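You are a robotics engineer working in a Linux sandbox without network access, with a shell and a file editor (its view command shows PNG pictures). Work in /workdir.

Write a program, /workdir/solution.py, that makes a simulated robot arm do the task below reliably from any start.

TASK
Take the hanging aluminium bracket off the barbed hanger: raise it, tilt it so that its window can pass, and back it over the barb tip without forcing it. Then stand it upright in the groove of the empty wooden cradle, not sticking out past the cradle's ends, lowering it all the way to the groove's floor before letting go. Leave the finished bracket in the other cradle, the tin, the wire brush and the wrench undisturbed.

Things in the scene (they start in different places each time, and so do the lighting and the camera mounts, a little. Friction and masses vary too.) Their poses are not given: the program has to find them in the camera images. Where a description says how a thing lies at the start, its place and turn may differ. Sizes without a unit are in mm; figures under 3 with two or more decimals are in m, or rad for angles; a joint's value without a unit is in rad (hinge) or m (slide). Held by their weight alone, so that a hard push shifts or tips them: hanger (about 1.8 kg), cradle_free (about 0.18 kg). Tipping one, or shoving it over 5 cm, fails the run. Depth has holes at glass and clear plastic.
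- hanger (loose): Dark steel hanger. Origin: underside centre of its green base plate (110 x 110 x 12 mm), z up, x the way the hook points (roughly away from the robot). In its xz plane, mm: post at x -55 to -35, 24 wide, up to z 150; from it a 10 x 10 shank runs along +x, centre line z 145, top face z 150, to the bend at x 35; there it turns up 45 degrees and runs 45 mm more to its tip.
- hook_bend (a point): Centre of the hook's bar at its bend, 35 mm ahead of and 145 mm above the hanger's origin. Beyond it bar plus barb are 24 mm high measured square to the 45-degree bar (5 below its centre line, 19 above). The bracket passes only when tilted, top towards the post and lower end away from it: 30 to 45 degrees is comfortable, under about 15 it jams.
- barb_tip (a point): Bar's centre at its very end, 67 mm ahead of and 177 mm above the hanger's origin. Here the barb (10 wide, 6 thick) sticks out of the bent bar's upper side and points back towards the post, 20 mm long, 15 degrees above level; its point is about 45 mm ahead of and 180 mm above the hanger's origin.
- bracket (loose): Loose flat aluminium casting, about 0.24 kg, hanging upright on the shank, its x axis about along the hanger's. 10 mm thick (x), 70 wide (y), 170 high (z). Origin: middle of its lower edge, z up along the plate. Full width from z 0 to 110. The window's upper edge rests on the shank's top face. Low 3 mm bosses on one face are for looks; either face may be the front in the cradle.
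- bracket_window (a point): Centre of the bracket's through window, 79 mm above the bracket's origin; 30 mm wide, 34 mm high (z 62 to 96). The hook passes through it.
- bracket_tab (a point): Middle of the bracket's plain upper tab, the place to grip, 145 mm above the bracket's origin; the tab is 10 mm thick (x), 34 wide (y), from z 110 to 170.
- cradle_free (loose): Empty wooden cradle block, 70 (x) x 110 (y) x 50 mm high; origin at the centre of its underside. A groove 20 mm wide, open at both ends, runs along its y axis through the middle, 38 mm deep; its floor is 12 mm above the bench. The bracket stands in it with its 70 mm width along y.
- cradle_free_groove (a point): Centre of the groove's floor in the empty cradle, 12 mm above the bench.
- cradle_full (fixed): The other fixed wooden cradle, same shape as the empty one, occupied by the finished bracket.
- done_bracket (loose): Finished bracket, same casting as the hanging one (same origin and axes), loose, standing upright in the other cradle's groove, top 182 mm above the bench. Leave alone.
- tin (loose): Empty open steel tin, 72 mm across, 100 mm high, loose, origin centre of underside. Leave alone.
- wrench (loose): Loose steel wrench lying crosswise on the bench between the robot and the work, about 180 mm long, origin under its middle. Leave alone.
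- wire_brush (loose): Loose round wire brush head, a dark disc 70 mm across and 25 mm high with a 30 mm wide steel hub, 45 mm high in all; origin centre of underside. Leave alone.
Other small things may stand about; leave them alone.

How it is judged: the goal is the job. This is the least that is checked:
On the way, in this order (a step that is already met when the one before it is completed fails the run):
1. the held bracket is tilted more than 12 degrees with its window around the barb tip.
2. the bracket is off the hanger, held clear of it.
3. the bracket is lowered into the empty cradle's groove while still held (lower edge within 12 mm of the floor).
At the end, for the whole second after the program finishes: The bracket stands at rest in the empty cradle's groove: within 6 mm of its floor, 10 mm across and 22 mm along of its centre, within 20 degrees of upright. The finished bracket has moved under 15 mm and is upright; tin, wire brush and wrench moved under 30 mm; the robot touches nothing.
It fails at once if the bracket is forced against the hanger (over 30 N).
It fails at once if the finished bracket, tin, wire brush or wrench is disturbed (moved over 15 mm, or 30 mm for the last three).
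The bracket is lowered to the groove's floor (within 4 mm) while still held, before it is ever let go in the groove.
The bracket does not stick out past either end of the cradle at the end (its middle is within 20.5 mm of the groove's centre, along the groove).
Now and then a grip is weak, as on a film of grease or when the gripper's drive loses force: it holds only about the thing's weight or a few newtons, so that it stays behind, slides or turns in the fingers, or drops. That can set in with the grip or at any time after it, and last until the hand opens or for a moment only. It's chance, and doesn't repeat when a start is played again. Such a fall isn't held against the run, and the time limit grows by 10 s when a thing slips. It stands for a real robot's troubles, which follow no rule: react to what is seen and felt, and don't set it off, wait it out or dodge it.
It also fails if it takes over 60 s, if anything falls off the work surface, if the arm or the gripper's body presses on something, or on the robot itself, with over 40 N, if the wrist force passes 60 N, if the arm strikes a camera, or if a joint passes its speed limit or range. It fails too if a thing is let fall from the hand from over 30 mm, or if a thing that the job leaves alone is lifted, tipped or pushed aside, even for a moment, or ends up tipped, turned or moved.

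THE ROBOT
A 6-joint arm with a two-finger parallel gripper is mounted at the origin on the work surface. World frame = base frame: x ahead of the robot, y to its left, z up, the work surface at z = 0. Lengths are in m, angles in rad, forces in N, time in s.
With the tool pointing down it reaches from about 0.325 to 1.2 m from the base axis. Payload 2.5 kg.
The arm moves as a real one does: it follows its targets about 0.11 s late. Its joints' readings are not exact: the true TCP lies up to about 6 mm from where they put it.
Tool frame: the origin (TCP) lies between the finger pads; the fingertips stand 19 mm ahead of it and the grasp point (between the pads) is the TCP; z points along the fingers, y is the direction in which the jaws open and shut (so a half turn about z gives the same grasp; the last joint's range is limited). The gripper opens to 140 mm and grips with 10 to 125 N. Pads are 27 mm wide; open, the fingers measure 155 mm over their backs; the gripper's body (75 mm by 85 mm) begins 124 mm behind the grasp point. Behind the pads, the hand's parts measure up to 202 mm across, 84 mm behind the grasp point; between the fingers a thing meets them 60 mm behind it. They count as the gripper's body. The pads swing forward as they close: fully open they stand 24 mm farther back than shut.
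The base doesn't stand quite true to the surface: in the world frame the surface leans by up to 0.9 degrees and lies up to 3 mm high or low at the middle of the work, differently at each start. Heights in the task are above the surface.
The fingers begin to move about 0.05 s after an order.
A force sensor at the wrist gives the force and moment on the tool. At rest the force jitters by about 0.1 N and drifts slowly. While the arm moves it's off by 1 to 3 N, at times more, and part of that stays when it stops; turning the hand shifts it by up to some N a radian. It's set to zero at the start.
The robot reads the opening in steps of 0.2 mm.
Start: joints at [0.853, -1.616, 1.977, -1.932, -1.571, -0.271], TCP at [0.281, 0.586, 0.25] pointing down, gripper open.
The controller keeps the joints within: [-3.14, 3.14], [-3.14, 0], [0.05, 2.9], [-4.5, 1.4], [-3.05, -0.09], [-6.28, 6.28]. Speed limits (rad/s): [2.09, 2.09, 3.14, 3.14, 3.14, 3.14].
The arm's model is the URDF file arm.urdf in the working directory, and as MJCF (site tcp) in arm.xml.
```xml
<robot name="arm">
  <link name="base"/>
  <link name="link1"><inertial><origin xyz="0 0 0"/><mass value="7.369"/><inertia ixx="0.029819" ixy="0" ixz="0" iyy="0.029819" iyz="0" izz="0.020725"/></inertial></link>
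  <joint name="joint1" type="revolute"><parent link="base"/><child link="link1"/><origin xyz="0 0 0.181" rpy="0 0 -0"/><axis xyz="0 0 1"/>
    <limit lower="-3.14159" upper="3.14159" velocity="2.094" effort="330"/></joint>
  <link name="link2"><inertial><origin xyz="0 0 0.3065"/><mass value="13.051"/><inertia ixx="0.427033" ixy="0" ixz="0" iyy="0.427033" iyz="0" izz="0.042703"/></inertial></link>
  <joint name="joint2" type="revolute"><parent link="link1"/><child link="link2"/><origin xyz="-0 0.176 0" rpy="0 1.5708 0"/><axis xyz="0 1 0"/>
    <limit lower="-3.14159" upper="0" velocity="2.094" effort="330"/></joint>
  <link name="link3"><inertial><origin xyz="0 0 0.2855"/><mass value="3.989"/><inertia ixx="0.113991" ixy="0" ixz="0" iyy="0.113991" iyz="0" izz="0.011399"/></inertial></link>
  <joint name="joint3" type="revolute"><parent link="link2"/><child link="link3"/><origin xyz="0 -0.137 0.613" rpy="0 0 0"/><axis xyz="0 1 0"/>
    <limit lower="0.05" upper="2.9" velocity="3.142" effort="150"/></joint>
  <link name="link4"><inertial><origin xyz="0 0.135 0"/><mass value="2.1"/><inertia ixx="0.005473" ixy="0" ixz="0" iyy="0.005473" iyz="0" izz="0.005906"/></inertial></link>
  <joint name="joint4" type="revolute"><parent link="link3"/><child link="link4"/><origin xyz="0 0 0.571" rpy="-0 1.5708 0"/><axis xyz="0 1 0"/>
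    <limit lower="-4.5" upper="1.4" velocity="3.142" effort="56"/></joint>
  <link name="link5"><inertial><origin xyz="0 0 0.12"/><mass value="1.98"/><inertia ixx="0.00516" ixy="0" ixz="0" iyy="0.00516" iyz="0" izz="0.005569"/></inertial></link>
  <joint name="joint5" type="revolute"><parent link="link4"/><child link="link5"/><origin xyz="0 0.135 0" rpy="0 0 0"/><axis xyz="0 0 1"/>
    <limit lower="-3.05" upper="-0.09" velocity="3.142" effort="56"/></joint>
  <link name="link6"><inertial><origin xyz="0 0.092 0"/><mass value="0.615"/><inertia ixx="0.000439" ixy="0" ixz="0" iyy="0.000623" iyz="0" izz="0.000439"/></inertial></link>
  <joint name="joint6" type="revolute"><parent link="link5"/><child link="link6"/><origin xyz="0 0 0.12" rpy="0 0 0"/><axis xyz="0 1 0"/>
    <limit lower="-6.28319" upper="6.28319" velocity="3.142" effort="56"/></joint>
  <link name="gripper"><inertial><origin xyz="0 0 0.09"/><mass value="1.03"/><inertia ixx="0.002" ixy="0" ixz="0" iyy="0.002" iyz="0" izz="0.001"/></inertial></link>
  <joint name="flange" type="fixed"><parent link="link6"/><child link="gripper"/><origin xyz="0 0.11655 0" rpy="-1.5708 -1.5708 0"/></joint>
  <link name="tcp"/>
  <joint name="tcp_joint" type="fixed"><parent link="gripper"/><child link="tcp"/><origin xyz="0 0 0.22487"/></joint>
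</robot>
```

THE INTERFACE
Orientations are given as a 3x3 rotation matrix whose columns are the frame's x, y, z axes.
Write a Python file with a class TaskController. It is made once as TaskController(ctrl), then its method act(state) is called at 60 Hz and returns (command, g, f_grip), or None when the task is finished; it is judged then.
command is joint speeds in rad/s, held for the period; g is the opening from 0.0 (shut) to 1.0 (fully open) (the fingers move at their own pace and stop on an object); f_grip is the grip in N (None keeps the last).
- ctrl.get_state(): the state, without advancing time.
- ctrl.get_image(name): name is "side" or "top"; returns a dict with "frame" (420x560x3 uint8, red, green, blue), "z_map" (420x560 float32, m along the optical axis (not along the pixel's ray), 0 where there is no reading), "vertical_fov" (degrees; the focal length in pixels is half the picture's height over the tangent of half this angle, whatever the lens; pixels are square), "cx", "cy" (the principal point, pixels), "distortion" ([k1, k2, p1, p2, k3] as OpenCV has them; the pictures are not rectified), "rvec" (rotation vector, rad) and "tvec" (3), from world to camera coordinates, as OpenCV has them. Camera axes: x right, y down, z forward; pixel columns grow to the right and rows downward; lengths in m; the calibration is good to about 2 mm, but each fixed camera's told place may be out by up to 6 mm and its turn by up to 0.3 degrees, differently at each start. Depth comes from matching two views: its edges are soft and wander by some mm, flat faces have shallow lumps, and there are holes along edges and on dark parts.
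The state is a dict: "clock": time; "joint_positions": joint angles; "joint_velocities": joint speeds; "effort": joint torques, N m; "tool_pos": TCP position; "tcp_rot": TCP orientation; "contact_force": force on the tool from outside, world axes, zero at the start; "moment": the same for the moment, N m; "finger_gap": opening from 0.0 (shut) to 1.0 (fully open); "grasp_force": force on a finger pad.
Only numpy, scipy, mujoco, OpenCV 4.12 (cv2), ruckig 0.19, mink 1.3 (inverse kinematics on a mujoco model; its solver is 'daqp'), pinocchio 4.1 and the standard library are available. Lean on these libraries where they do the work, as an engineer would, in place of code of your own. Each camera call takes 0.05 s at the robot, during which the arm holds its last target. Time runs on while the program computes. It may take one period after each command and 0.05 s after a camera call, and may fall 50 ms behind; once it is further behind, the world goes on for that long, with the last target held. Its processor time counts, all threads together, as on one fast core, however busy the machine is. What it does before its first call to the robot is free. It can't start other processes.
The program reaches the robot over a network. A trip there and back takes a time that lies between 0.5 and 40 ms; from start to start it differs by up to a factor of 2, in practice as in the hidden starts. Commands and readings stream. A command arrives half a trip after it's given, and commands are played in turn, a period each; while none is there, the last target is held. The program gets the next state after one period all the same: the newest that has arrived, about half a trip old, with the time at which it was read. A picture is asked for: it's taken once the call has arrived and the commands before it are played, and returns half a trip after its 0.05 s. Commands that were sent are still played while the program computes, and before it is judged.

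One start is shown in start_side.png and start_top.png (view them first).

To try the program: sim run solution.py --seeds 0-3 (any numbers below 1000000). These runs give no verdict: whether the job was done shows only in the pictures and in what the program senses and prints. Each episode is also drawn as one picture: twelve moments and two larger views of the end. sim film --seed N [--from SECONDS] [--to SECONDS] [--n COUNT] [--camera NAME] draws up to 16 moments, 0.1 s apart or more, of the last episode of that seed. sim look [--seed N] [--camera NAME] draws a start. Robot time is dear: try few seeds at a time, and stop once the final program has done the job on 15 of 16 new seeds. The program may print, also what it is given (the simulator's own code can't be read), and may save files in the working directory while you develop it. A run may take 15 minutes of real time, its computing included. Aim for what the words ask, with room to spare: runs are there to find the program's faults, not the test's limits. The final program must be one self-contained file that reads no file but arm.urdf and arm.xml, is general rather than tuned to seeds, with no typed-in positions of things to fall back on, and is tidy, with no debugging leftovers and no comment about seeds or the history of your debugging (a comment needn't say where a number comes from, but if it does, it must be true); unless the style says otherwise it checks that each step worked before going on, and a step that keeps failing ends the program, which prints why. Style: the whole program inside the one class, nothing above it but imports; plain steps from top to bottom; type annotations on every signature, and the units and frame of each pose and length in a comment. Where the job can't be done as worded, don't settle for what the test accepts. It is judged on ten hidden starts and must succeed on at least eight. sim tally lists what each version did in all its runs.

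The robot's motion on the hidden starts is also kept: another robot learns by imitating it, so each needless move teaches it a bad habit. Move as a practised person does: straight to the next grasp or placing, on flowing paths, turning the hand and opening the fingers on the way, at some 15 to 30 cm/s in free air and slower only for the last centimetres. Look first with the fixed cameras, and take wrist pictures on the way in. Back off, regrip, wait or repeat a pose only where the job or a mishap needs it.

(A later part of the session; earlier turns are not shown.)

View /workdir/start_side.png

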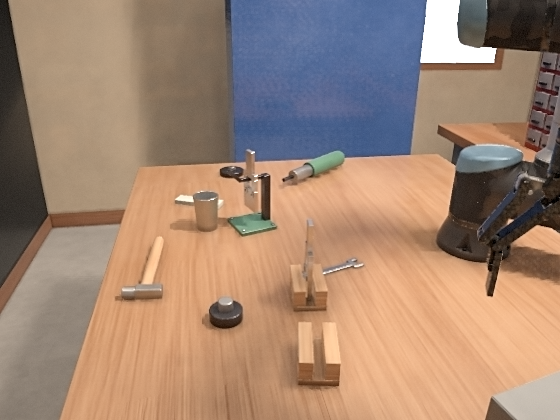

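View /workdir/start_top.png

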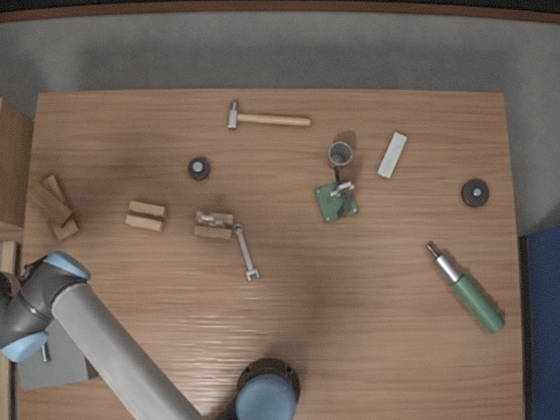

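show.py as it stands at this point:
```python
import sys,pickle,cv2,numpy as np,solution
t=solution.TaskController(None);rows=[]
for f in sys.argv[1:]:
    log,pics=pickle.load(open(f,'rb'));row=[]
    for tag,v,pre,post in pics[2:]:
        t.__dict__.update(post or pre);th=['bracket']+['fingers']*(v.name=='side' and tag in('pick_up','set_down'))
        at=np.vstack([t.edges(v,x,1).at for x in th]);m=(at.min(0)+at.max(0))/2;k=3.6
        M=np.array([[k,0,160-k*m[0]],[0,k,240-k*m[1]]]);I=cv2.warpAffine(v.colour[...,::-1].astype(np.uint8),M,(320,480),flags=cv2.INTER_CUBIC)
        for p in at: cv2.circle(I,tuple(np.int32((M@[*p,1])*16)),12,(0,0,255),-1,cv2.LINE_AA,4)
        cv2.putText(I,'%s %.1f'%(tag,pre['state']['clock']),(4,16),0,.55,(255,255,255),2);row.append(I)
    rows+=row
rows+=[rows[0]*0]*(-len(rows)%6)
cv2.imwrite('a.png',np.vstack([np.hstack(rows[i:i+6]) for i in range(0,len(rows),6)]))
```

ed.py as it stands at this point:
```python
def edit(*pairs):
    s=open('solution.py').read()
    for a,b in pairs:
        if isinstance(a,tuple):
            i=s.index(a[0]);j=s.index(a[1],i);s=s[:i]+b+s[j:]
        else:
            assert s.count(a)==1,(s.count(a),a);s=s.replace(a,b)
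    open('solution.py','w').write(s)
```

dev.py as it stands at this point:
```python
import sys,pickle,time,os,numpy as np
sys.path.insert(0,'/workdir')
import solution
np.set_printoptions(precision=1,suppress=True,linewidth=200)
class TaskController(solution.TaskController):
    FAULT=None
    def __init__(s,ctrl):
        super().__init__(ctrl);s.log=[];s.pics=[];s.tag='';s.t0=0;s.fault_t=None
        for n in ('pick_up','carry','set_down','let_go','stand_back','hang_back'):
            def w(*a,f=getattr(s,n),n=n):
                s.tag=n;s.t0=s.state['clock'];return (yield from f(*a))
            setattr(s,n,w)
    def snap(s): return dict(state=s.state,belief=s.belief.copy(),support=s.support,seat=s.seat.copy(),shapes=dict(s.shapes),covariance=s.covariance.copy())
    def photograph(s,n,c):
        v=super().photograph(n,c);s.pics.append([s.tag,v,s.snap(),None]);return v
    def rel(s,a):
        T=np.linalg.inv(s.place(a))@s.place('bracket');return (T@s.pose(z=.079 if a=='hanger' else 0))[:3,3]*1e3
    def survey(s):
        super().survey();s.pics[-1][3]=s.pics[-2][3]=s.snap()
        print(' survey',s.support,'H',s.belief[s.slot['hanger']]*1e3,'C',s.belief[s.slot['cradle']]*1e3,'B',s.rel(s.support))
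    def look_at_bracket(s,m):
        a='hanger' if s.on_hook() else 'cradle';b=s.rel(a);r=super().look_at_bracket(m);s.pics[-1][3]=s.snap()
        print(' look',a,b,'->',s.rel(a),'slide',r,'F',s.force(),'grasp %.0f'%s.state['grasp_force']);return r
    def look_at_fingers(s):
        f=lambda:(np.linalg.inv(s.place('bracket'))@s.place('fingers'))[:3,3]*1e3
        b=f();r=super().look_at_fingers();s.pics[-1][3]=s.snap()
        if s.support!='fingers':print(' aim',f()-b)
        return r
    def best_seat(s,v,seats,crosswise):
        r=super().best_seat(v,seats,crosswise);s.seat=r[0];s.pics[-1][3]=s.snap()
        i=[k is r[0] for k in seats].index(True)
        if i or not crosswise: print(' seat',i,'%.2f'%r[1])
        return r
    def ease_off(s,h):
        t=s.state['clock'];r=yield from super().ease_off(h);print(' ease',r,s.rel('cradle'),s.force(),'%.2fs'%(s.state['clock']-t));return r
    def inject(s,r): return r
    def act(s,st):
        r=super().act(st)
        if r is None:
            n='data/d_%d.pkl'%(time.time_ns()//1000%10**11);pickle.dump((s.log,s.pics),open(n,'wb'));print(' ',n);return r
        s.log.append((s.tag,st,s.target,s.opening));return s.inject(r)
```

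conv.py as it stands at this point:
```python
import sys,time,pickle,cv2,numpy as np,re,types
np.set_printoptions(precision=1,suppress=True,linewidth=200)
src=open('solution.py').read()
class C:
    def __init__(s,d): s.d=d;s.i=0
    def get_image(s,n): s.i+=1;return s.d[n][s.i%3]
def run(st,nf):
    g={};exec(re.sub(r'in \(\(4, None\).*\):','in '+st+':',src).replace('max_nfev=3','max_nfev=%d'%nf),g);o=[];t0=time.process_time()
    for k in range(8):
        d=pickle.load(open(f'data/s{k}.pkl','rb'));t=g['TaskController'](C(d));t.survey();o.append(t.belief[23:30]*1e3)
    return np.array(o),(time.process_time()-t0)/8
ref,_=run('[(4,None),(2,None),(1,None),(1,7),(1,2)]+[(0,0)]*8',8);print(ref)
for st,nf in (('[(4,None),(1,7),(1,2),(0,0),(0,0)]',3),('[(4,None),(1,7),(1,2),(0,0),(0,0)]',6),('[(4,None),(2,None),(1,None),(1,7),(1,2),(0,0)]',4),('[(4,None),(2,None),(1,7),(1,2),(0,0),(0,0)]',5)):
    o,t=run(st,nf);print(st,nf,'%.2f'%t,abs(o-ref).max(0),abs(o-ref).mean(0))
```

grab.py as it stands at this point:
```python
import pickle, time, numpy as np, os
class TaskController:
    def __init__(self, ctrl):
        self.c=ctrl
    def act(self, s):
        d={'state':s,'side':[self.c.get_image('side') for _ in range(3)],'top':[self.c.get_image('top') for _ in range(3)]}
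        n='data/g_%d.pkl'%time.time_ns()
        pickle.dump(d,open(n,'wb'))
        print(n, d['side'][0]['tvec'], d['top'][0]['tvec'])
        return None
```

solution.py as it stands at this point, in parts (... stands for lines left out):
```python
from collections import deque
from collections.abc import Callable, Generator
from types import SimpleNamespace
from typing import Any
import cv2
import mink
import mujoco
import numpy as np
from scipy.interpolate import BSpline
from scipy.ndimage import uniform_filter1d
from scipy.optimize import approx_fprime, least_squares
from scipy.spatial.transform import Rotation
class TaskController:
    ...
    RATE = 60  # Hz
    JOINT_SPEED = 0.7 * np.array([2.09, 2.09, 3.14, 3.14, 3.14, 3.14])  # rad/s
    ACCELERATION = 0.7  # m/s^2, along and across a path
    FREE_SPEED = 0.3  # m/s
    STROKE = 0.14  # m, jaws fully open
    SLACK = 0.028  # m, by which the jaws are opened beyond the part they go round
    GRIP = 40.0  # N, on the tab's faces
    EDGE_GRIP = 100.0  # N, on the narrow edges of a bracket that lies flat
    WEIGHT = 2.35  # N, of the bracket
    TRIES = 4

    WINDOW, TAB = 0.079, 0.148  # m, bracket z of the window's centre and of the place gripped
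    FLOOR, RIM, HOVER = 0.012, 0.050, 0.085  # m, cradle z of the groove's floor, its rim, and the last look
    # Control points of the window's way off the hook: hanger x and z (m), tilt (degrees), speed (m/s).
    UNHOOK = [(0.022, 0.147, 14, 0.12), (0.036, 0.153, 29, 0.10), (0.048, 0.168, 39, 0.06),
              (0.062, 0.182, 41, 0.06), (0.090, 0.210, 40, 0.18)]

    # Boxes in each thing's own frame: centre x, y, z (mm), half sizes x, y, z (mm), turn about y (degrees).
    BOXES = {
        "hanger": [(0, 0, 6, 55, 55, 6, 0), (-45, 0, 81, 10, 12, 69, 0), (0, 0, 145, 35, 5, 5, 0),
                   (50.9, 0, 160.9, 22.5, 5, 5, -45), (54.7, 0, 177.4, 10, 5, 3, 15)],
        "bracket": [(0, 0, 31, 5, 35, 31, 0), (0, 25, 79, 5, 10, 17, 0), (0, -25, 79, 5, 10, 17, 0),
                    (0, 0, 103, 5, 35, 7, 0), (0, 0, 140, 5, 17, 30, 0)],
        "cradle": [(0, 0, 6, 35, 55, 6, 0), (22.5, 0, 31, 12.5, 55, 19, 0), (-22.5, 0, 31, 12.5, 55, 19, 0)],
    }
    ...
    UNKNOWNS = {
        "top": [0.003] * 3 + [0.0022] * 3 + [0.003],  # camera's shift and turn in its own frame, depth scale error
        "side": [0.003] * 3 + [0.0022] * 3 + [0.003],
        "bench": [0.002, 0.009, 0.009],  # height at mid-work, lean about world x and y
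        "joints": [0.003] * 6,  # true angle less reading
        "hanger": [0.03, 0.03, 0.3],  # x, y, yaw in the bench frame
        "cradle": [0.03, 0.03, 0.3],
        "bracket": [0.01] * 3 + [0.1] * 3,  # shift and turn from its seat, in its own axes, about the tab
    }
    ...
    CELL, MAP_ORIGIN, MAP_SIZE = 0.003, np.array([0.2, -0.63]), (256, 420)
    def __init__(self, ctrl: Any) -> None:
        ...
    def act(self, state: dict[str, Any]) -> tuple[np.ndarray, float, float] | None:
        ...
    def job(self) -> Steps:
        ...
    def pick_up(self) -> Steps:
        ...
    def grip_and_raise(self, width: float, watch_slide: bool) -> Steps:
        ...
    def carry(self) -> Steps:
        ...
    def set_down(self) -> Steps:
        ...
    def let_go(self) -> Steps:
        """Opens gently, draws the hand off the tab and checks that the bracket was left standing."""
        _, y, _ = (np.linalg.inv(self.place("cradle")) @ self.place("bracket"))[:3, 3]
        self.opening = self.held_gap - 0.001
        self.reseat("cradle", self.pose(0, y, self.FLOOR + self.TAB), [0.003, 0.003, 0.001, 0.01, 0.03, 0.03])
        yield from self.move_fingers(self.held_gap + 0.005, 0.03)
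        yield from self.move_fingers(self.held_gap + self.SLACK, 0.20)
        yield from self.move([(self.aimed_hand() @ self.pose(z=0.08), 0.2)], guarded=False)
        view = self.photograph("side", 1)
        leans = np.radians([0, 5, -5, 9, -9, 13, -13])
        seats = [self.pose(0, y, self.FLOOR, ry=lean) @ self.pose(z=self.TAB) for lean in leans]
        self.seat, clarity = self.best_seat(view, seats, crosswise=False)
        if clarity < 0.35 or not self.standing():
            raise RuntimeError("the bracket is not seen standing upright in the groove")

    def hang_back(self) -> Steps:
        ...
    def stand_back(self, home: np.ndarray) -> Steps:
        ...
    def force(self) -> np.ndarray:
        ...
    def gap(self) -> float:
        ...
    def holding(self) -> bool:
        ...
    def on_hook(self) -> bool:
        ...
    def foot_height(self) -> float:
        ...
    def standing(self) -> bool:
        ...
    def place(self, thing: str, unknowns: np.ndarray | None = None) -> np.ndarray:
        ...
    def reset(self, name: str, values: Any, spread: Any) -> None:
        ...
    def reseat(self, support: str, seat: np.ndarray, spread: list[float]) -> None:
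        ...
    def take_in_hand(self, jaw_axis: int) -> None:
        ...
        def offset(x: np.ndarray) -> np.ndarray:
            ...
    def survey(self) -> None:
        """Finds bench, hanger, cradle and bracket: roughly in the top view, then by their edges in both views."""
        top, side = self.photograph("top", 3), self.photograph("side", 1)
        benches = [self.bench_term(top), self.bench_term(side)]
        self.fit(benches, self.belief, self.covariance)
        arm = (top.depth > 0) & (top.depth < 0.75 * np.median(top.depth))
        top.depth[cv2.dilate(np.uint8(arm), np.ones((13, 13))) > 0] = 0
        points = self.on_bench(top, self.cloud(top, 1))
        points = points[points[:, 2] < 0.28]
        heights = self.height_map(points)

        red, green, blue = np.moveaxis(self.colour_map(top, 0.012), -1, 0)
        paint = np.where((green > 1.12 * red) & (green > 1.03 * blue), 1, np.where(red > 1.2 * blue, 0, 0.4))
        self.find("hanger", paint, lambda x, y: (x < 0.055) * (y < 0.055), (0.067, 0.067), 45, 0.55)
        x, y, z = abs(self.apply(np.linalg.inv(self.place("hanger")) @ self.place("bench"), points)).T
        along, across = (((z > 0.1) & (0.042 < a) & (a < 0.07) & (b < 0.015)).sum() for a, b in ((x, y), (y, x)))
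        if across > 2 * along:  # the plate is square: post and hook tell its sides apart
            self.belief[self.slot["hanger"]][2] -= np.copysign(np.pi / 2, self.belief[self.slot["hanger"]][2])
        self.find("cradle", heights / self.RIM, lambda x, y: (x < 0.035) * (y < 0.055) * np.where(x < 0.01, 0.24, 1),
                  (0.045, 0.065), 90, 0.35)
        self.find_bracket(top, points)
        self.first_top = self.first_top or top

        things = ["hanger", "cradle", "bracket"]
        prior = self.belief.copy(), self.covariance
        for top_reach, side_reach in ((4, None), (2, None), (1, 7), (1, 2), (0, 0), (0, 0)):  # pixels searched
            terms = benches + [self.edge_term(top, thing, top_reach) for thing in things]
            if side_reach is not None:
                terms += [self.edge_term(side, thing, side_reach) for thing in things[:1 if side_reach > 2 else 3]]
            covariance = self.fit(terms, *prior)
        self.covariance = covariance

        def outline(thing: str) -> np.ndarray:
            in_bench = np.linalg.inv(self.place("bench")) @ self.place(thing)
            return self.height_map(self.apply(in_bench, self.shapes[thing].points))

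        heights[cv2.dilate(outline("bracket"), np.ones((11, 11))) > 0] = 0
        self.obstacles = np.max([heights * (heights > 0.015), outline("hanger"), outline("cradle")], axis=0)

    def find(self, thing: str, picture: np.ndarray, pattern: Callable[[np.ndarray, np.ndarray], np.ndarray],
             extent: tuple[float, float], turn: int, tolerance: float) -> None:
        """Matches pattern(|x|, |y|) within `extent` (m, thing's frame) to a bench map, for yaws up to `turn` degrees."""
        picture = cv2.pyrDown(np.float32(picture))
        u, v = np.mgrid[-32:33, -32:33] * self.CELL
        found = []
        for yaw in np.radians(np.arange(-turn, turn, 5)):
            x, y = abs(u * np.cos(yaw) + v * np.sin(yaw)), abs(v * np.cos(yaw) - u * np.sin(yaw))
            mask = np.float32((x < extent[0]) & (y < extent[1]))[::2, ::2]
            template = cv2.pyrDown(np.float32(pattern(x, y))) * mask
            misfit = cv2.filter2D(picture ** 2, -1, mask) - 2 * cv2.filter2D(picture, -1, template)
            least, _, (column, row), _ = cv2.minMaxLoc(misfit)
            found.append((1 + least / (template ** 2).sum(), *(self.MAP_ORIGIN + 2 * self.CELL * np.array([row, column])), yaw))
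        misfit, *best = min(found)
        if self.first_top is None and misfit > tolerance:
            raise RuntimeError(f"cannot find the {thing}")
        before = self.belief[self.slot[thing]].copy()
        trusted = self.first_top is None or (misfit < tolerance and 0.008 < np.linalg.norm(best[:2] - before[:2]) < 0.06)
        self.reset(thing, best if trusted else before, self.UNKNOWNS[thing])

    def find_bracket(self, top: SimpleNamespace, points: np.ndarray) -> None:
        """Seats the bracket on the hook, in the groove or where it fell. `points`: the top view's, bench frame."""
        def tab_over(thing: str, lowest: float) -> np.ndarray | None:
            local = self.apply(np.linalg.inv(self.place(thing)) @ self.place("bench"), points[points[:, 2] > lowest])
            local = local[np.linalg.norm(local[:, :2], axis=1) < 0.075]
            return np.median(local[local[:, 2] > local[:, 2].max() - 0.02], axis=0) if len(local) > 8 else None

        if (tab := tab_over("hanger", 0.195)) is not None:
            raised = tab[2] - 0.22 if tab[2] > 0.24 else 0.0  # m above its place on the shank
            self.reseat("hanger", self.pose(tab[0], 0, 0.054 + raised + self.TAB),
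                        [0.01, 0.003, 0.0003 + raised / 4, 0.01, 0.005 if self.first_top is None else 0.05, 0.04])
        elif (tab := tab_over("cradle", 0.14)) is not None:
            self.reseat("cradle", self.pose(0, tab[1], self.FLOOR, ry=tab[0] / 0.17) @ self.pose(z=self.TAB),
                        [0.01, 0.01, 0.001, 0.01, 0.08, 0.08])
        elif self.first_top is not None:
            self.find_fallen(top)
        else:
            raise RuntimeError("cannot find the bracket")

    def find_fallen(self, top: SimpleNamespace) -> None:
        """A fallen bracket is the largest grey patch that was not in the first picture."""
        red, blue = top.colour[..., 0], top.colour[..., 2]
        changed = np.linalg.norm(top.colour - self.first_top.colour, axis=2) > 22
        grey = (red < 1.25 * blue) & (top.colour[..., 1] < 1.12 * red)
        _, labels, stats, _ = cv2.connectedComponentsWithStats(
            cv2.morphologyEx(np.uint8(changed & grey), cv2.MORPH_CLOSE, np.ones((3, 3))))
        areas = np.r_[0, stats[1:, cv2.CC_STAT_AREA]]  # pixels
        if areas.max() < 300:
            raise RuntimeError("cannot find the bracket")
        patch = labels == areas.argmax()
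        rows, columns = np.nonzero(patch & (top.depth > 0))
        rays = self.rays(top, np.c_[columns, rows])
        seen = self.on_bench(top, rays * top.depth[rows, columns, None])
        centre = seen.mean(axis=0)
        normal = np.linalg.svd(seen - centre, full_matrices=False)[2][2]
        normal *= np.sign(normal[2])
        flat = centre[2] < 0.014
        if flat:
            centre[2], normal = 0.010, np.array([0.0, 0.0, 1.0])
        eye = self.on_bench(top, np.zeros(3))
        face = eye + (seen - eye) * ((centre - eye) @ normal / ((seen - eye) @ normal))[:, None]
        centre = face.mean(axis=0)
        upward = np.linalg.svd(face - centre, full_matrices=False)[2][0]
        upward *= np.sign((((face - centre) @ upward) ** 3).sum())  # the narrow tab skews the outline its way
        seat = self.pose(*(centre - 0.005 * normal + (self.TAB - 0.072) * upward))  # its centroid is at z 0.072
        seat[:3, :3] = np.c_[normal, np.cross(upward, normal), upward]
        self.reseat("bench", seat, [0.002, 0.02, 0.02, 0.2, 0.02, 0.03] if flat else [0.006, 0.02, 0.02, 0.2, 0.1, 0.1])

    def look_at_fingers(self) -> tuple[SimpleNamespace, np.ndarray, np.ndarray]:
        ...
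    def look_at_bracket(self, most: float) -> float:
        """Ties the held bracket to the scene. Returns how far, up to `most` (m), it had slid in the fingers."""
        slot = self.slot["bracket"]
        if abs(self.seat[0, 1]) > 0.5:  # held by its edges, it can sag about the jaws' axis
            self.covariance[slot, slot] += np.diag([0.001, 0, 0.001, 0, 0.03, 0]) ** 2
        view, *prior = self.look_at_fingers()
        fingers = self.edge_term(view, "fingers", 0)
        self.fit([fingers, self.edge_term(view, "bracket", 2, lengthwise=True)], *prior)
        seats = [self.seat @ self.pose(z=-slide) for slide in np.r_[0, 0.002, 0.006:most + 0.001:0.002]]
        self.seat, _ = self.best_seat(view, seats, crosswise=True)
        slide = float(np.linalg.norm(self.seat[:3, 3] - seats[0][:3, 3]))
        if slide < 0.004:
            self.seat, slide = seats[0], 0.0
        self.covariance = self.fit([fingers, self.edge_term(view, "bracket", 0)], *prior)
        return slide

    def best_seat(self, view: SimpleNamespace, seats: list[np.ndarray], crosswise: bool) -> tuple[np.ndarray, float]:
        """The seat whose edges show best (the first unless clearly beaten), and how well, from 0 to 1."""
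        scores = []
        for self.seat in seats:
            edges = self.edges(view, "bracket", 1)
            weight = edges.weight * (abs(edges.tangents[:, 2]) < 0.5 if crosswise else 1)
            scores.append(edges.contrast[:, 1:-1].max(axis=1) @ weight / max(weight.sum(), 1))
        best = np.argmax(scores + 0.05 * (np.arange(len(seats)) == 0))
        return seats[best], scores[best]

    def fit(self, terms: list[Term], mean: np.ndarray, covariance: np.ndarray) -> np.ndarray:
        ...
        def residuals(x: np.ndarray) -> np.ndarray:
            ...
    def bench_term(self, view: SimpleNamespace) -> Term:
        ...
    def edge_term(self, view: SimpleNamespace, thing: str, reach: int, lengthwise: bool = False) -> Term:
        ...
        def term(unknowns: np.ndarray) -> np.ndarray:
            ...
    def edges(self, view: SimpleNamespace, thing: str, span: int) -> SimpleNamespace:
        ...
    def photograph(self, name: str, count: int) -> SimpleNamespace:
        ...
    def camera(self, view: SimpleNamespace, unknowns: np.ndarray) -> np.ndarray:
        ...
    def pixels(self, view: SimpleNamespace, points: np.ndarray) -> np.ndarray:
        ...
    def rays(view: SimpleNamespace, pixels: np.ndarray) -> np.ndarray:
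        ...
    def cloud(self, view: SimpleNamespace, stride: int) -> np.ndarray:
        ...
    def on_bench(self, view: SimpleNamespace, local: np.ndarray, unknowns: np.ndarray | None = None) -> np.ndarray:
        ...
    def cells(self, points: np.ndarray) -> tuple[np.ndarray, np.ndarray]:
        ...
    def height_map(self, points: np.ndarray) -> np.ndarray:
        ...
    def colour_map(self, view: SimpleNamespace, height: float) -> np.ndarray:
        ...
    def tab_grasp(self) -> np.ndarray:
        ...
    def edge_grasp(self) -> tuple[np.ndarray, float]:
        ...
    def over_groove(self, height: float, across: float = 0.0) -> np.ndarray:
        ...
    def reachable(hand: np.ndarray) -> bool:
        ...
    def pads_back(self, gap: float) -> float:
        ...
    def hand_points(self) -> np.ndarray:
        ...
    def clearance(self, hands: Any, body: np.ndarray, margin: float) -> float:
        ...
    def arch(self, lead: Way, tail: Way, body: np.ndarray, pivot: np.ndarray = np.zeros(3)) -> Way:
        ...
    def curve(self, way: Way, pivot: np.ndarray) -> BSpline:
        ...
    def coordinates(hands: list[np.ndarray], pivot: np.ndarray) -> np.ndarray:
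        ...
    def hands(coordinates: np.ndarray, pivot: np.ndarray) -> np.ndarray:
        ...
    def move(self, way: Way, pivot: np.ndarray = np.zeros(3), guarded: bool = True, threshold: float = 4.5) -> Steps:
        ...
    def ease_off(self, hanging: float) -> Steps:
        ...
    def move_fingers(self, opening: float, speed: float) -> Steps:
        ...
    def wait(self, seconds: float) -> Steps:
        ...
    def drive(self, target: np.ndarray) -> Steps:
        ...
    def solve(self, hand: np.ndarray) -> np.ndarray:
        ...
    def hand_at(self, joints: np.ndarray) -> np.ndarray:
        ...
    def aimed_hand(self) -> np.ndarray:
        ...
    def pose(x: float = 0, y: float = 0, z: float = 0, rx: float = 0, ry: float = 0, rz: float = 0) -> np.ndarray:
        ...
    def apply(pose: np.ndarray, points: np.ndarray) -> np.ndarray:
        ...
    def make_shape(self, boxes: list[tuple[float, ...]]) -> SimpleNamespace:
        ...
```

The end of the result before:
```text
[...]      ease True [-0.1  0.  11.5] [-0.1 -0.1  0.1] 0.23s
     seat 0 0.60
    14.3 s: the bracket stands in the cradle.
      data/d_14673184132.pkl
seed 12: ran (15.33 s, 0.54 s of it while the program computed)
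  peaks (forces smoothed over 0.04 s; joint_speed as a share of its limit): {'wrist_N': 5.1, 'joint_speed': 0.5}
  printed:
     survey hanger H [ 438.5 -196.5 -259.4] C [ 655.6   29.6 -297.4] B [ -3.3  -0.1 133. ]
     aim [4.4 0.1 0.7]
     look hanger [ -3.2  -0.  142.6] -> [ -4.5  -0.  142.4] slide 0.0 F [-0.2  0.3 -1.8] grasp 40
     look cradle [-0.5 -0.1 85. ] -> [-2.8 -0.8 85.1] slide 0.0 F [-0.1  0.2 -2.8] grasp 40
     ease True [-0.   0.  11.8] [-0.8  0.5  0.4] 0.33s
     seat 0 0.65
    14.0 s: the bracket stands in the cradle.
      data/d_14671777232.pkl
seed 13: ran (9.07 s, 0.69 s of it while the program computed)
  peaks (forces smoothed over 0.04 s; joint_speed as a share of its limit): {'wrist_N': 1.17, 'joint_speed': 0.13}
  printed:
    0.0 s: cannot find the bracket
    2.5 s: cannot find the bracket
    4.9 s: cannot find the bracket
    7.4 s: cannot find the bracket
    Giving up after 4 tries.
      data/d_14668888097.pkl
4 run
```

```bash
cd /workdir; python - <<'E'
import pickle,cv2,numpy as np,solution
log,pics=pickle.load(open('data/d_14668888097.pkl','rb'));t=solution.TaskController(None);t.__dict__.update(pics[2][2]);print(t.belief[23:29])
v=pics[0][1];D=cv2.applyColorMap(np.uint8(np.clip((1.7-v.depth)*400,0,255)),cv2.COLORMAP_TURBO);D[v.depth==0]=0
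cv2.imwrite('b.png',cv2.resize(np.hstack([v.colour[...,::-1].astype(np.uint8),D,pics[1][1].colour[...,::-1].astype(np.uint8)]),None,fx=1.15,fy=1.15))
E
python show.py data/d_14672454379.pkl data/d_14673184132.pkl data/d_14671777232.pkl
```

View /workdir/b.png

View /workdir/a.png

```text
[ 0.422       0.162      -0.52359878  0.68        0.102       0.17453293]
```

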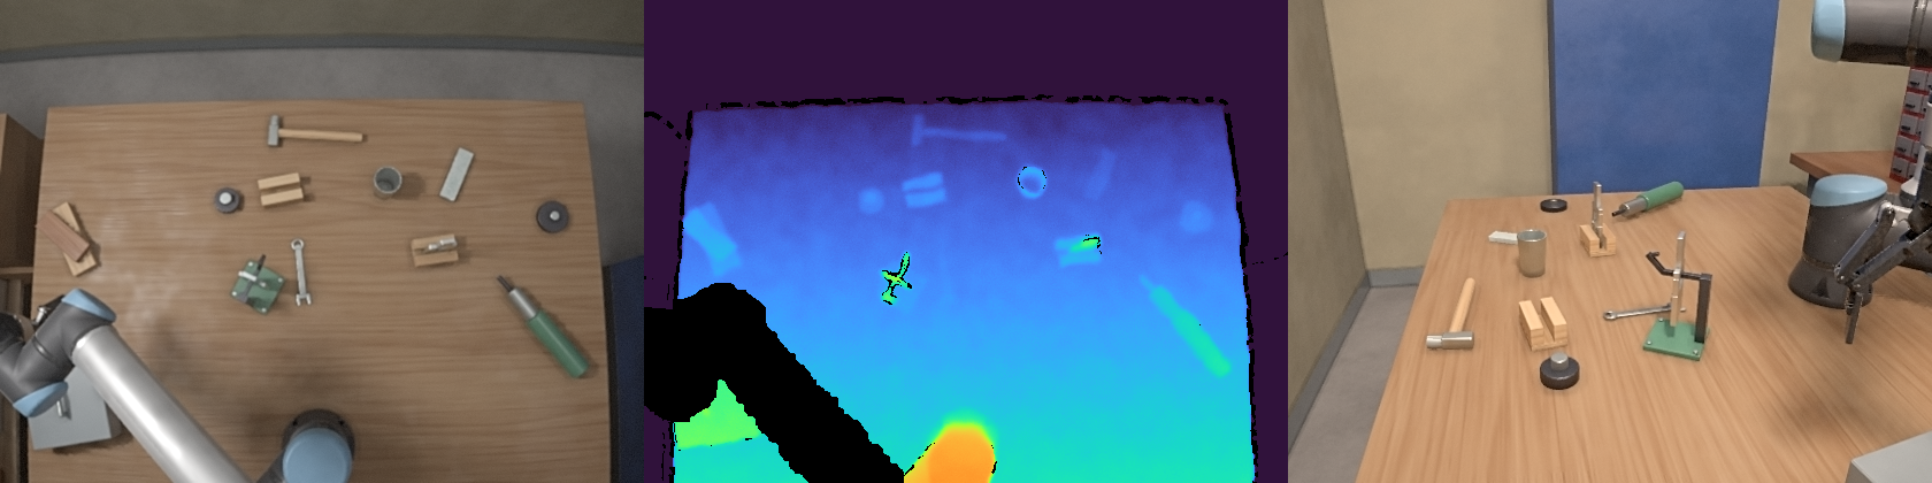

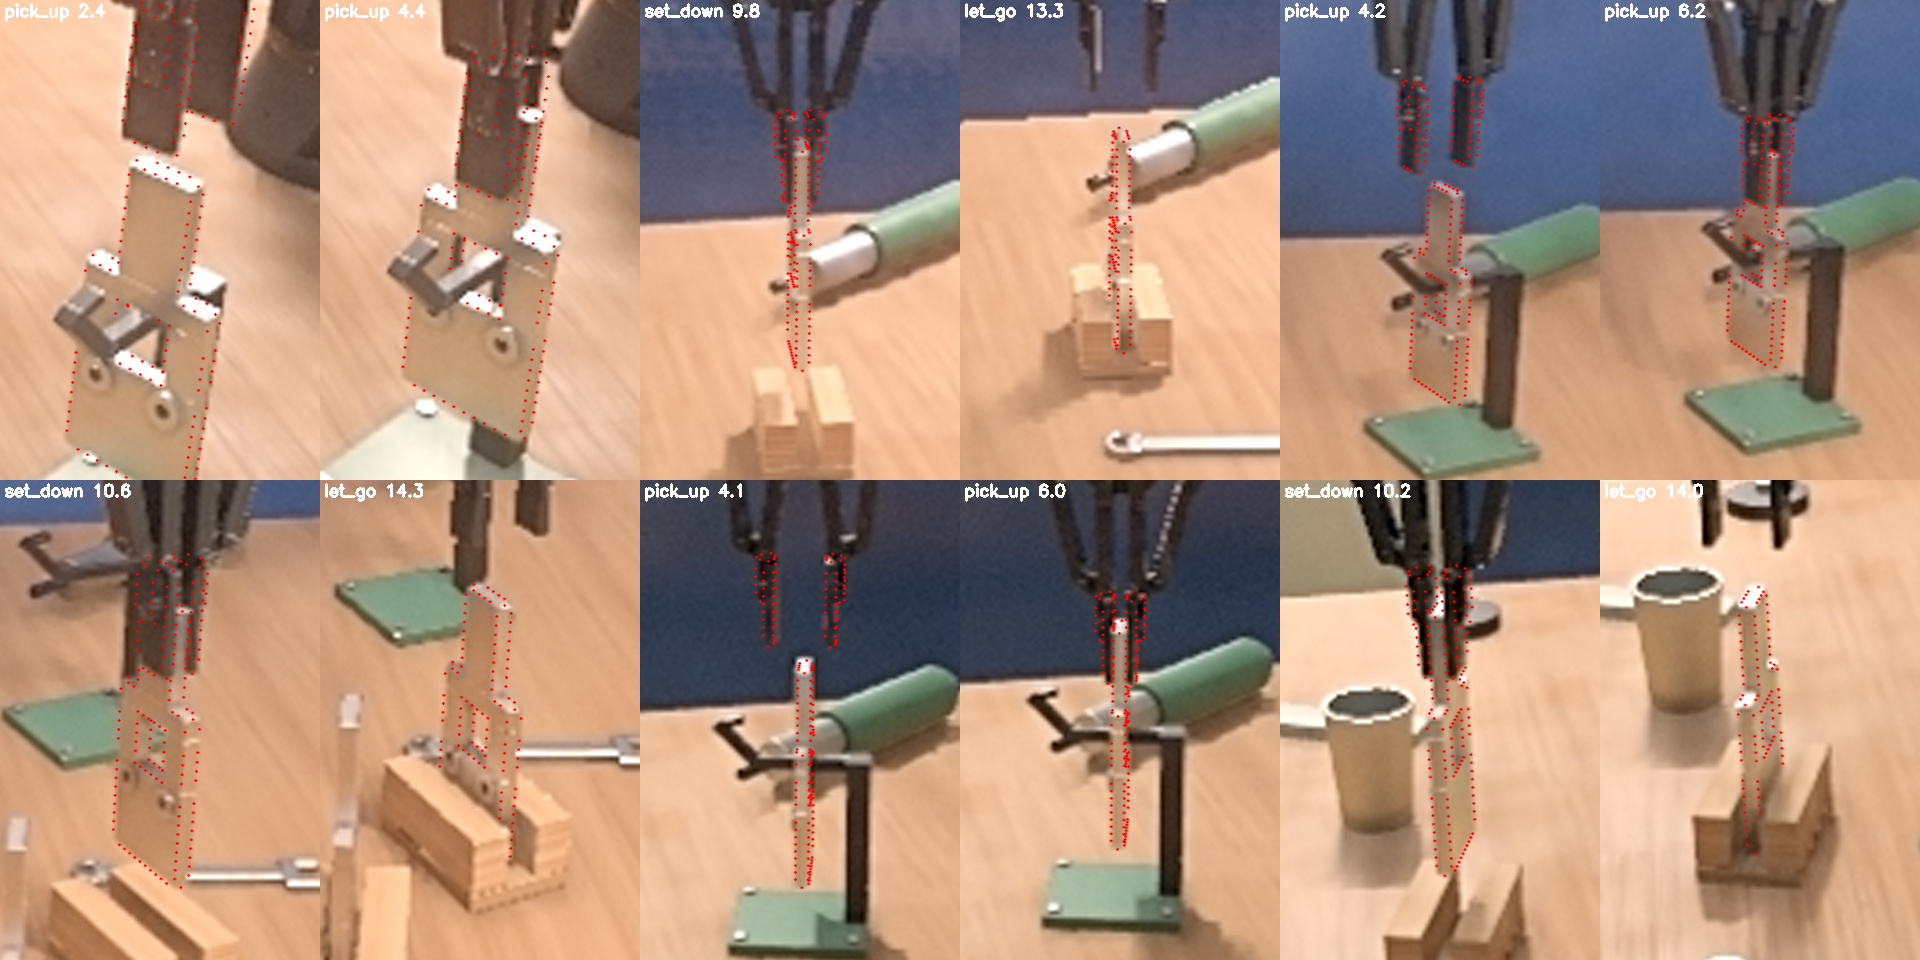

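```bash
cd /workdir; sed -i "s#'data/g_%d.pkl'#'data/g_%d.pkl'#; s/self.c.get_image('side') for _ in range(3)/self.c.get_image('side')/; s/print(n, .*/print(n)/" grab.py
sim run grab.py --seeds 13-44 | awk '/^seed.*ran/{s=$2} /data\/g_/{sub(":","",s); print "mv",$1,"data/s" s ".pkl"}' | sh; ls data | grep -c '^s'
python - <<'E'
from ed import edit
edit((("        def tab_over(","        elif self.first_top is not None"),'''        def around(thing: str, lowest: float) -> np.ndarray:
            local = self.apply(np.linalg.inv(self.place(thing)) @ self.place("bench"), points[points[:, 2] > lowest])
            return local[np.linalg.norm(local[:, :2], axis=1) < 0.085]  # m, the thing's frame

        shoulders, upper = around("hanger", 0.1), around("cradle", 0.09)
        shoulders = shoulders[(abs(shoulders[:, 1]) > 0.02) & (shoulders[:, 0] > -0.035)]
        if len(shoulders) > 8:
            x = np.median(shoulders[:, 0])
            perched = x > 0.044  # on top of the barb
            seats = [self.pose(x + shift, 0, 0.054 + 0.03 * perched + self.TAB) for shift in np.arange(-6, 7) * 0.002]
            self.reseat("hanger", seats[0], [0.005, 0.003, 0.004 if perched else 0.0003, 0.01, 0.02, 0.04])
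        elif len(upper) > 8:
            seats = [self.pose(0, y, self.FLOOR, ry=lean) @ self.pose(z=self.TAB)
                     for y in np.median(upper[:, 1]) + np.array([0, -0.008, 0.008]) for lean in self.LEANS]
            self.reseat("cradle", seats[0], [0.005, 0.01, 0.001, 0.01, 0.04, 0.08])
'''),
("            self.find_fallen(top)\n","            self.find_fallen(top)\n            seats = [self.seat]\n"),
("""            raise RuntimeError("cannot find the bracket")

    def find_fallen""","""            raise RuntimeError("cannot find the bracket")
        return seats

    def find_fallen"""),
('points: np.ndarray) -> None:\n        """Seats the bracket on the hook, in the groove or where it fell. `points`: the top view\'s, bench frame."""',
 'points: np.ndarray) -> list[np.ndarray]:\n        """Likely seats of the bracket: on the hook, in the groove or where it fell. `points`: bench frame."""'),
(("        self.find_bracket(top, points)","        def outline("),'''
        self.shapes.pop("fingers", None)
        mean, covariance = self.belief.copy(), self.covariance
        for reach in (4, 2):  # pixels
            self.fit(benches + [self.edge_term(top, thing, reach) for thing in ("hanger", "cradle")], mean, covariance)
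        self.fit(benches + [self.edge_term(top, "hanger", 1), self.edge_term(top, "cradle", 1),
                            self.edge_term(side, "hanger", 7)], mean, covariance)
        seats = self.find_bracket(top, points)
        self.seat, _ = self.best_seat([top, side], seats, favour=0.0)
        self.first_top = self.first_top or top
        mean[self.slot["bracket"]], covariance = 0, self.covariance
        for reach in (2, 1, 0) if self.support != "bench" else (4, 2, 2, 1, 0):
            terms = [self.edge_term(view, thing, reach) for view in (top, side) for thing in self.BOXES]
            self.covariance = self.fit(benches + terms, mean, covariance)

'''),
(("    def best_seat(","    def fit("),'''    def best_seat(self, views: list[SimpleNamespace], seats: list[np.ndarray], favour: float = 0.05,
                  crosswise: bool = False) -> tuple[np.ndarray, float]:
        """The seat whose edges show best, and how well (0 to 1). The first one is given a lead of `favour`."""
        scores = np.zeros(len(seats))
        for index, self.seat in enumerate(seats):
            for view in views:
                edges = self.edges(view, "bracket", 1)
                weight = edges.weight * (1 - crosswise * abs(edges.tangents[:, 2]))
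                scores[index] += edges.contrast[:, 1:-1].max(axis=1) @ weight / max(weight.sum(), 1) / len(views)
        best = np.argmax(scores + favour * (np.arange(len(seats)) == 0))
        return seats[best], scores[best]

'''),
("self.best_seat(view, seats, crosswise=True)","self.best_seat([view], seats, crosswise=True)"),
("self.best_seat(view, seats, crosswise=False)","self.best_seat([view], seats)"),
("        leans = np.radians([0, 5, -5, 9, -9, 13, -13])\n",""),("for lean in leans]","for lean in self.LEANS]"),
("    # Control points of the window","    LEANS = np.radians([0, 3, -3, 6, -6, 9, -9, 12, -12, 15, -15])  # ways a bracket can rest in the groove\n    # Control points of the window"),
)
s=open('dev.py').read()
s=s.replace("def best_seat(s,v,seats,crosswise):","def best_seat(s,v,seats,**k):").replace("super().best_seat(v,seats,crosswise)","super().best_seat(v,seats,**k)").replace("if i or not crosswise:","if i or not k.get('crosswise'):")
open('dev.py','w').write(s)
E
cat > off2.py <<'E'
import sys,time,pickle,cv2,numpy as np,solution,glob
np.set_printoptions(precision=1,suppress=True,linewidth=220)
class C:
    def __init__(s,d): s.d=d;s.i=0
    def get_image(s,n): s.i+=1;return s.d[n][s.i%len(s.d[n])]
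src=open('solution.py').read().replace("        misfit, *best = min(found)\n","        misfit, *best = min(found);self.m+=[misfit]\n").replace("        if len(shoulders) > 8:","        self.m+=[len(shoulders),len(upper),along,across] if 0 else [len(shoulders),len(upper)]\n        if len(shoulders) > 8:").replace("        if across > 2","        self.m+=[along,across]\n        if across > 2")
g={};exec(src,g);T=g['TaskController'];tiles=[]
for k in list(range(8))+list(range(13,45)):
    d=pickle.load(open(f'data/s{k}.pkl','rb'));t=T(C(d));t.m=[];t0=time.process_time()
    try:t.survey()
    except RuntimeError as e: print(k,e,t.m);continue
    dt=time.process_time()-t0;top=t.first_top;side=t.photograph('side',1)
    sc=[]
    for v in(top,side):
        for th in t.BOXES:
            e=t.edges(v,th,1);sc.append(e.contrast[:,3:6].max(1)@e.weight/e.weight.sum())
    Hi=np.linalg.inv(t.place('hanger'))@t.place('bench');I=np.argwhere((t.obstacles>.06));p=t.apply(Hi,np.c_[t.MAP_ORIGIN+I*t.CELL,np.zeros(len(I))]);p=p[(abs(p[:,1])<.04)&(p[:,0]>.09)]
    print(k,'%.2f'%dt,' '.join('%.2f'%m if m%1 else str(m) for m in t.m),t.belief[23:29]*1e3,'x %.1f'%(t.seat[0,3]*1e3),t.belief[29:]*1e3,np.int32(np.array(sc)*100),'ahead',int(p[:,0].min()*1e3) if len(p) else '')
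    if k>12:
      for v,th,z in((top,['hanger','bracket'],3.2),(side,['hanger','bracket'],1.9),(side,['cradle'],2.6)):
        at=np.vstack([t.edges(v,x,1).at for x in th]);m=(at.min(0)+at.max(0))/2
        M=np.array([[z,0,105-z*m[0]],[0,z,120-z*m[1]]]);I=cv2.warpAffine(v.colour[...,::-1].astype(np.uint8),M,(210,240),flags=cv2.INTER_CUBIC)
        for p in at: cv2.circle(I,tuple(np.int32((M@[*p,1])*16)),4,(0,0,255),-1,cv2.LINE_AA,4)
        cv2.putText(I,str(k),(2,14),0,.5,(255,255,255),1);tiles.append(I)
tiles+=[tiles[0]*0]*(-len(tiles)%9);I=np.vstack([np.hstack(tiles[i:i+9]) for i in range(0,len(tiles),9)]);cv2.imwrite('a.png',I[:1440]);cv2.imwrite('b.png',I[1440:])
E
OMP_NUM_THREADS=1 OPENBLAS_NUM_THREADS=1 python off2.py
```

```text
40
0 cannot find the bracket [np.float32(0.21304679), np.int64(0), np.int64(0), np.float32(0.15479189), 0, 0]
1 0.64 0.15 67 0 0.14 69 0 [529.9  52.4 109.7 575.4 255.6  20.5] x -4.4 [ -0.6   0.   -0.   -0.5  -0.9 -19.2] [49 53 68 71 55 68] ahead 90
2 0.65 0.19 65 0 0.13 38 0 [ 509.2  323.2 -226.4  673.8   52.1 -354.3] x 10.3 [ -0.2  -0.3  -0.   -0.  -19.9 -28.8] [57 59 67 74 46 70] ahead 
3 0.65 0.14 77 1 0.07 62 0 [ 403.  -291.8 -284.   478.3   32.3  377.5] x 9.5 [-0.5  0.   0.   0.9 -5.8 36.9] [51 63 72 74 69 58] ahead 90
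4 0.63 0.16 112 4 0.11 59 0 [ 519.6  181.4 -315.2  538.4  -91.3 -267.9] x 10.8 [-0.2  0.3  0.   0.7  0.1 64.8] [43 57 67 74 70 61] ahead 
5 0.65 0.12 68 0 0.10 55 0 [ 549.2   61.3 -109.1  556.4 -306.7 -210.7] x -6.8 [-0.5 -0.3  0.  -1.   3.8 45.4] [51 58 65 76 55 65] ahead 
6 0.62 0.22 87 0 0.10 36 0 [ 475.2 -327.2  -85.1  543.7  309.9 -137.3] x 12.0 [ -1.2   1.9   0.    1.1  -1.9 -25.9] [47 55 60 76 70 65] ahead 90
7 0.63 0.19 99 0 0.13 69 0 [ 433.9 -307.1 -243.2  553.4  120.5  258.9] x 3.5 [-0.4 -0.4  0.   0.1  8.3 40.5] [49 58 67 70 61 68] ahead 
13 0.64 0.13 64 0 0.14 24 0 [ 416.4  159.  -481.7  675.6   97.1  186.7] x 6.6 [-1.1  0.4 -0.   0.5 -0.3 31.5] [52 60 70 72 56 68] ahead 
14 0.67 0.20 69 0 0.10 70 0 [507.4 -14.2 318.5 429.5 319.8  60.3] x -0.3 [ 0.6 -0.6  0.  -2.  -3.  27. ] [50 64 69 74 64 63] ahead 
15 0.63 0.24 54 0 0.12 25 0 [ 434.9  167.1 -511.8  480.6 -230.8 -130.2] x 14.7 [ -0.7   0.2  -0.    0.9  -4.7 -11.3] [48 65 65 72 52 67] ahead 
16 0.64 0.17 92 0 0.13 59 0 [ 561.8 -120.4  179.4  692.3    4.5  282. ] x 6.4 [ 1.8 -0.8 -0.  -1.4  1.4  8.7] [57 59 70 77 70 71] ahead 
17 0.66 0.20 98 2 0.13 72 0 [ 567.9 -231.9  256.3  499.3    4.5 -298. ] x 6.7 [-0.6  0.9  0.  -0.3 -0.7 43.9] [46 56 68 70 59 65] ahead 92
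18 0.66 0.09 38 4 0.13 41 0 [ 410.4  327.  -251.9  542.8 -227.9   65.9] x 12.1 [ 0.9 -0.7 -0.   0.2  0.3 38.8] [52 58 60 69 54 66] ahead 
19 0.65 0.19 64 0 0.09 30 0 [ 447.9  141.1 -540.4  490.3 -110.4  258.3] x 19.1 [-0.9  2.2  0.   1.1  1.1  1.2] [40 59 64 73 45 70] ahead 
20 0.66 0.17 96 1 0.08 56 0 [ 403.   300.7  124.1  416.9 -273.9  385.2] x -6.7 [ 1.1  1.1  0.1 -0.2  3.  34.5] [43 54 67 73 71 71] ahead 90
21 cannot find the bracket [np.float32(0.21313149), np.int64(0), np.int64(0), np.float32(0.12664336), 0, 0]
22 0.66 0.24 82 2 0.14 77 0 [ 555.4  286.4 -108.5  647.2  121.1  354.8] x 6.2 [ 1.5  0.6  0.  -0.1  6.3 31.6] [57 69 71 66 47 64] ahead 
23 0.68 0.12 72 0 0.12 34 0 [ 495.8  302.1 -310.5  630.4   99.8 -217. ] x 3.1 [ 0.2 -0.5 -0.  -2.   0.8 27.6] [53 59 65 76 62 65] ahead 
24 cannot find the bracket [np.float32(0.21868432), np.int64(0), np.int64(0), np.float32(0.10712254), 0, 0]
25 0.67 0.25 76 0 0.10 63 0 [ 532.1 -156.9 -118.5  644.1  -43.7  206.9] x 5.0 [ 0.4  0.1  0.  -0.6  6.3 46.1] [50 67 68 79 63 65] ahead 90
26 0.65 0.19 50 0 0.11 39 0 [ 614.7   -1.7   58.   403.7 -379.2 -276.1] x -3.0 [-0.9 -0.5 -0.   0.4  1.1 53.3] [47 64 68 75 60 70] ahead 
27 0.64 0.12 68 0 0.20 65 0 [ 458.6  248.6 -190.3  712.6    4.5 -235.4] x 13.1 [ 0.3 -0.2 -0.   0.7 -1.6 26.9] [52 62 67 74 61 71] ahead 
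28 0.63 0.22 75 1 0.13 87 0 [ 536.5  302.2  271.5  654.3 -115.9  129.7] x -4.9 [-1.5  0.8 -0.1  2.   2.3  3.1] [51 66 66 74 63 65] ahead 93
29 0.63 0.19 46 0 0.09 48 0 [ 521.6 -144.6 -519.5  453.6 -301.7 -208.1] x -2.5 [-1.  -0.2 -0.  -0.5 -2.4  6.6] [50 57 64 67 57 65] ahead 90
30 0.64 0.15 71 0 0.08 43 0 [ 410.9 -165.9  261.1  395.5  352.1 -310.4] x 1.4 [ 0.  -0.8 -0.  -0.9 -1.  14.1] [58 58 68 75 66 66] ahead 
31 0.64 0.20 73 1 0.11 66 0 [ 555.1 -330.5 -127.6  512.4  -80.8 -266.6] x -2.9 [ -0.8  -0.1  -0.   -2.8  -5.5 -11. ] [51 59 68 80 67 52] ahead 
32 cannot find the bracket [np.float32(0.21376795), np.int64(0), np.int64(0), np.float32(0.093572915), 0, 0]
33 0.63 0.20 82 0 0.13 65 0 [ 535.9 -244.8  -60.3  578.3   19.6   30.3] x -0.4 [ 0.   0.3 -0.  -1.  -2.5 35. ] [50 59 61 74 64 60] ahead 91
34 0.62 0.28 92 0 0.10 47 0 [ 456.3  385.1  119.4  453.6 -199.5  328.9] x -4.5 [ 1.   0.4 -0.   4.   0.9 49.8] [46 62 71 70 63 68] ahead 90
35 0.62 0.26 108 4 0.14 60 0 [ 423.3 -323.   -23.4  496.7  155.9  325.5] x 1.6 [ -2.1   1.2   0.    0.2  -3.8 -43.5] [48 57 64 74 62 70] ahead 249
36 0.60 0.20 81 0 0.10 57 0 [ 536.5  -36.2 -209.4  573.7  251.1  301.4] x 14.4 [  0.1   0.4   0.    0.1   0.7 -29.2] [49 72 64 78 60 61] ahead 90
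37 0.65 0.17 67 11 0.15 67 0 [522.2 318.6 -14.6 653.4  45.5  57.5] x 5.7 [  0.1  -0.   -0.   -1.8  -1.4 -30.9] [53 58 62 69 56 67] ahead 
38 0.63 0.21 82 1 0.11 75 0 [ 606.6  242.9  -20.4  459.4 -316.9    1.8] x 6.5 [ 1.8  0.4 -0.   0.2  0.7 -5.2] [45 59 67 71 64 64] ahead 97
39 0.60 0.17 69 0 0.12 57 0 [ 575.8   61.1 -102.3  637.   312.2 -331.6] x 11.3 [ -2.   -0.5  -0.    0.8   0.2 -18.9] [54 70 66 74 65 62] ahead 
40 0.63 0.22 106 1 0.10 58 0 [ 386.8  352.5  118.2  524.7  105.8 -146.3] x -3.9 [-0.9 -0.5 -0.  -0.4  3.1  0.1] [50 59 66 69 56 71] ahead 
41 0.63 0.24 81 2 0.15 50 0 [ 437.4 -278.2   63.6  607.7  336.2   82.7] x 3.4 [-0.8  0.1 -0.  -0.6  0.4 57.7] [47 60 64 70 61 63] ahead 
42 0.64 0.23 84 0 0.12 89 0 [618.6  17.1 -97.1 529.6 211.  162.4] x 7.7 [  0.2  -0.2   0.   -0.   -6.1 -28.3] [52 65 62 75 60 65] ahead 96
43 0.68 0.15 102 1 0.12 86 0 [ 562.1 -154.2  120.1  463.3  328.3   62.1] x 2.0 [-2.3  0.6  0.   0.4  0.8 -4.8] [50 55 63 71 58 67] ahead 
44 0.67 0.17 89 0 0.09 66 0 [ 412.3  281.3  370.2  470.7    5.3 -211. ] x 11.4 [  0.5   0.6  -0.   -0.3  -0.7 -49.5] [54 70 69 65 55 63] ahead 90
```

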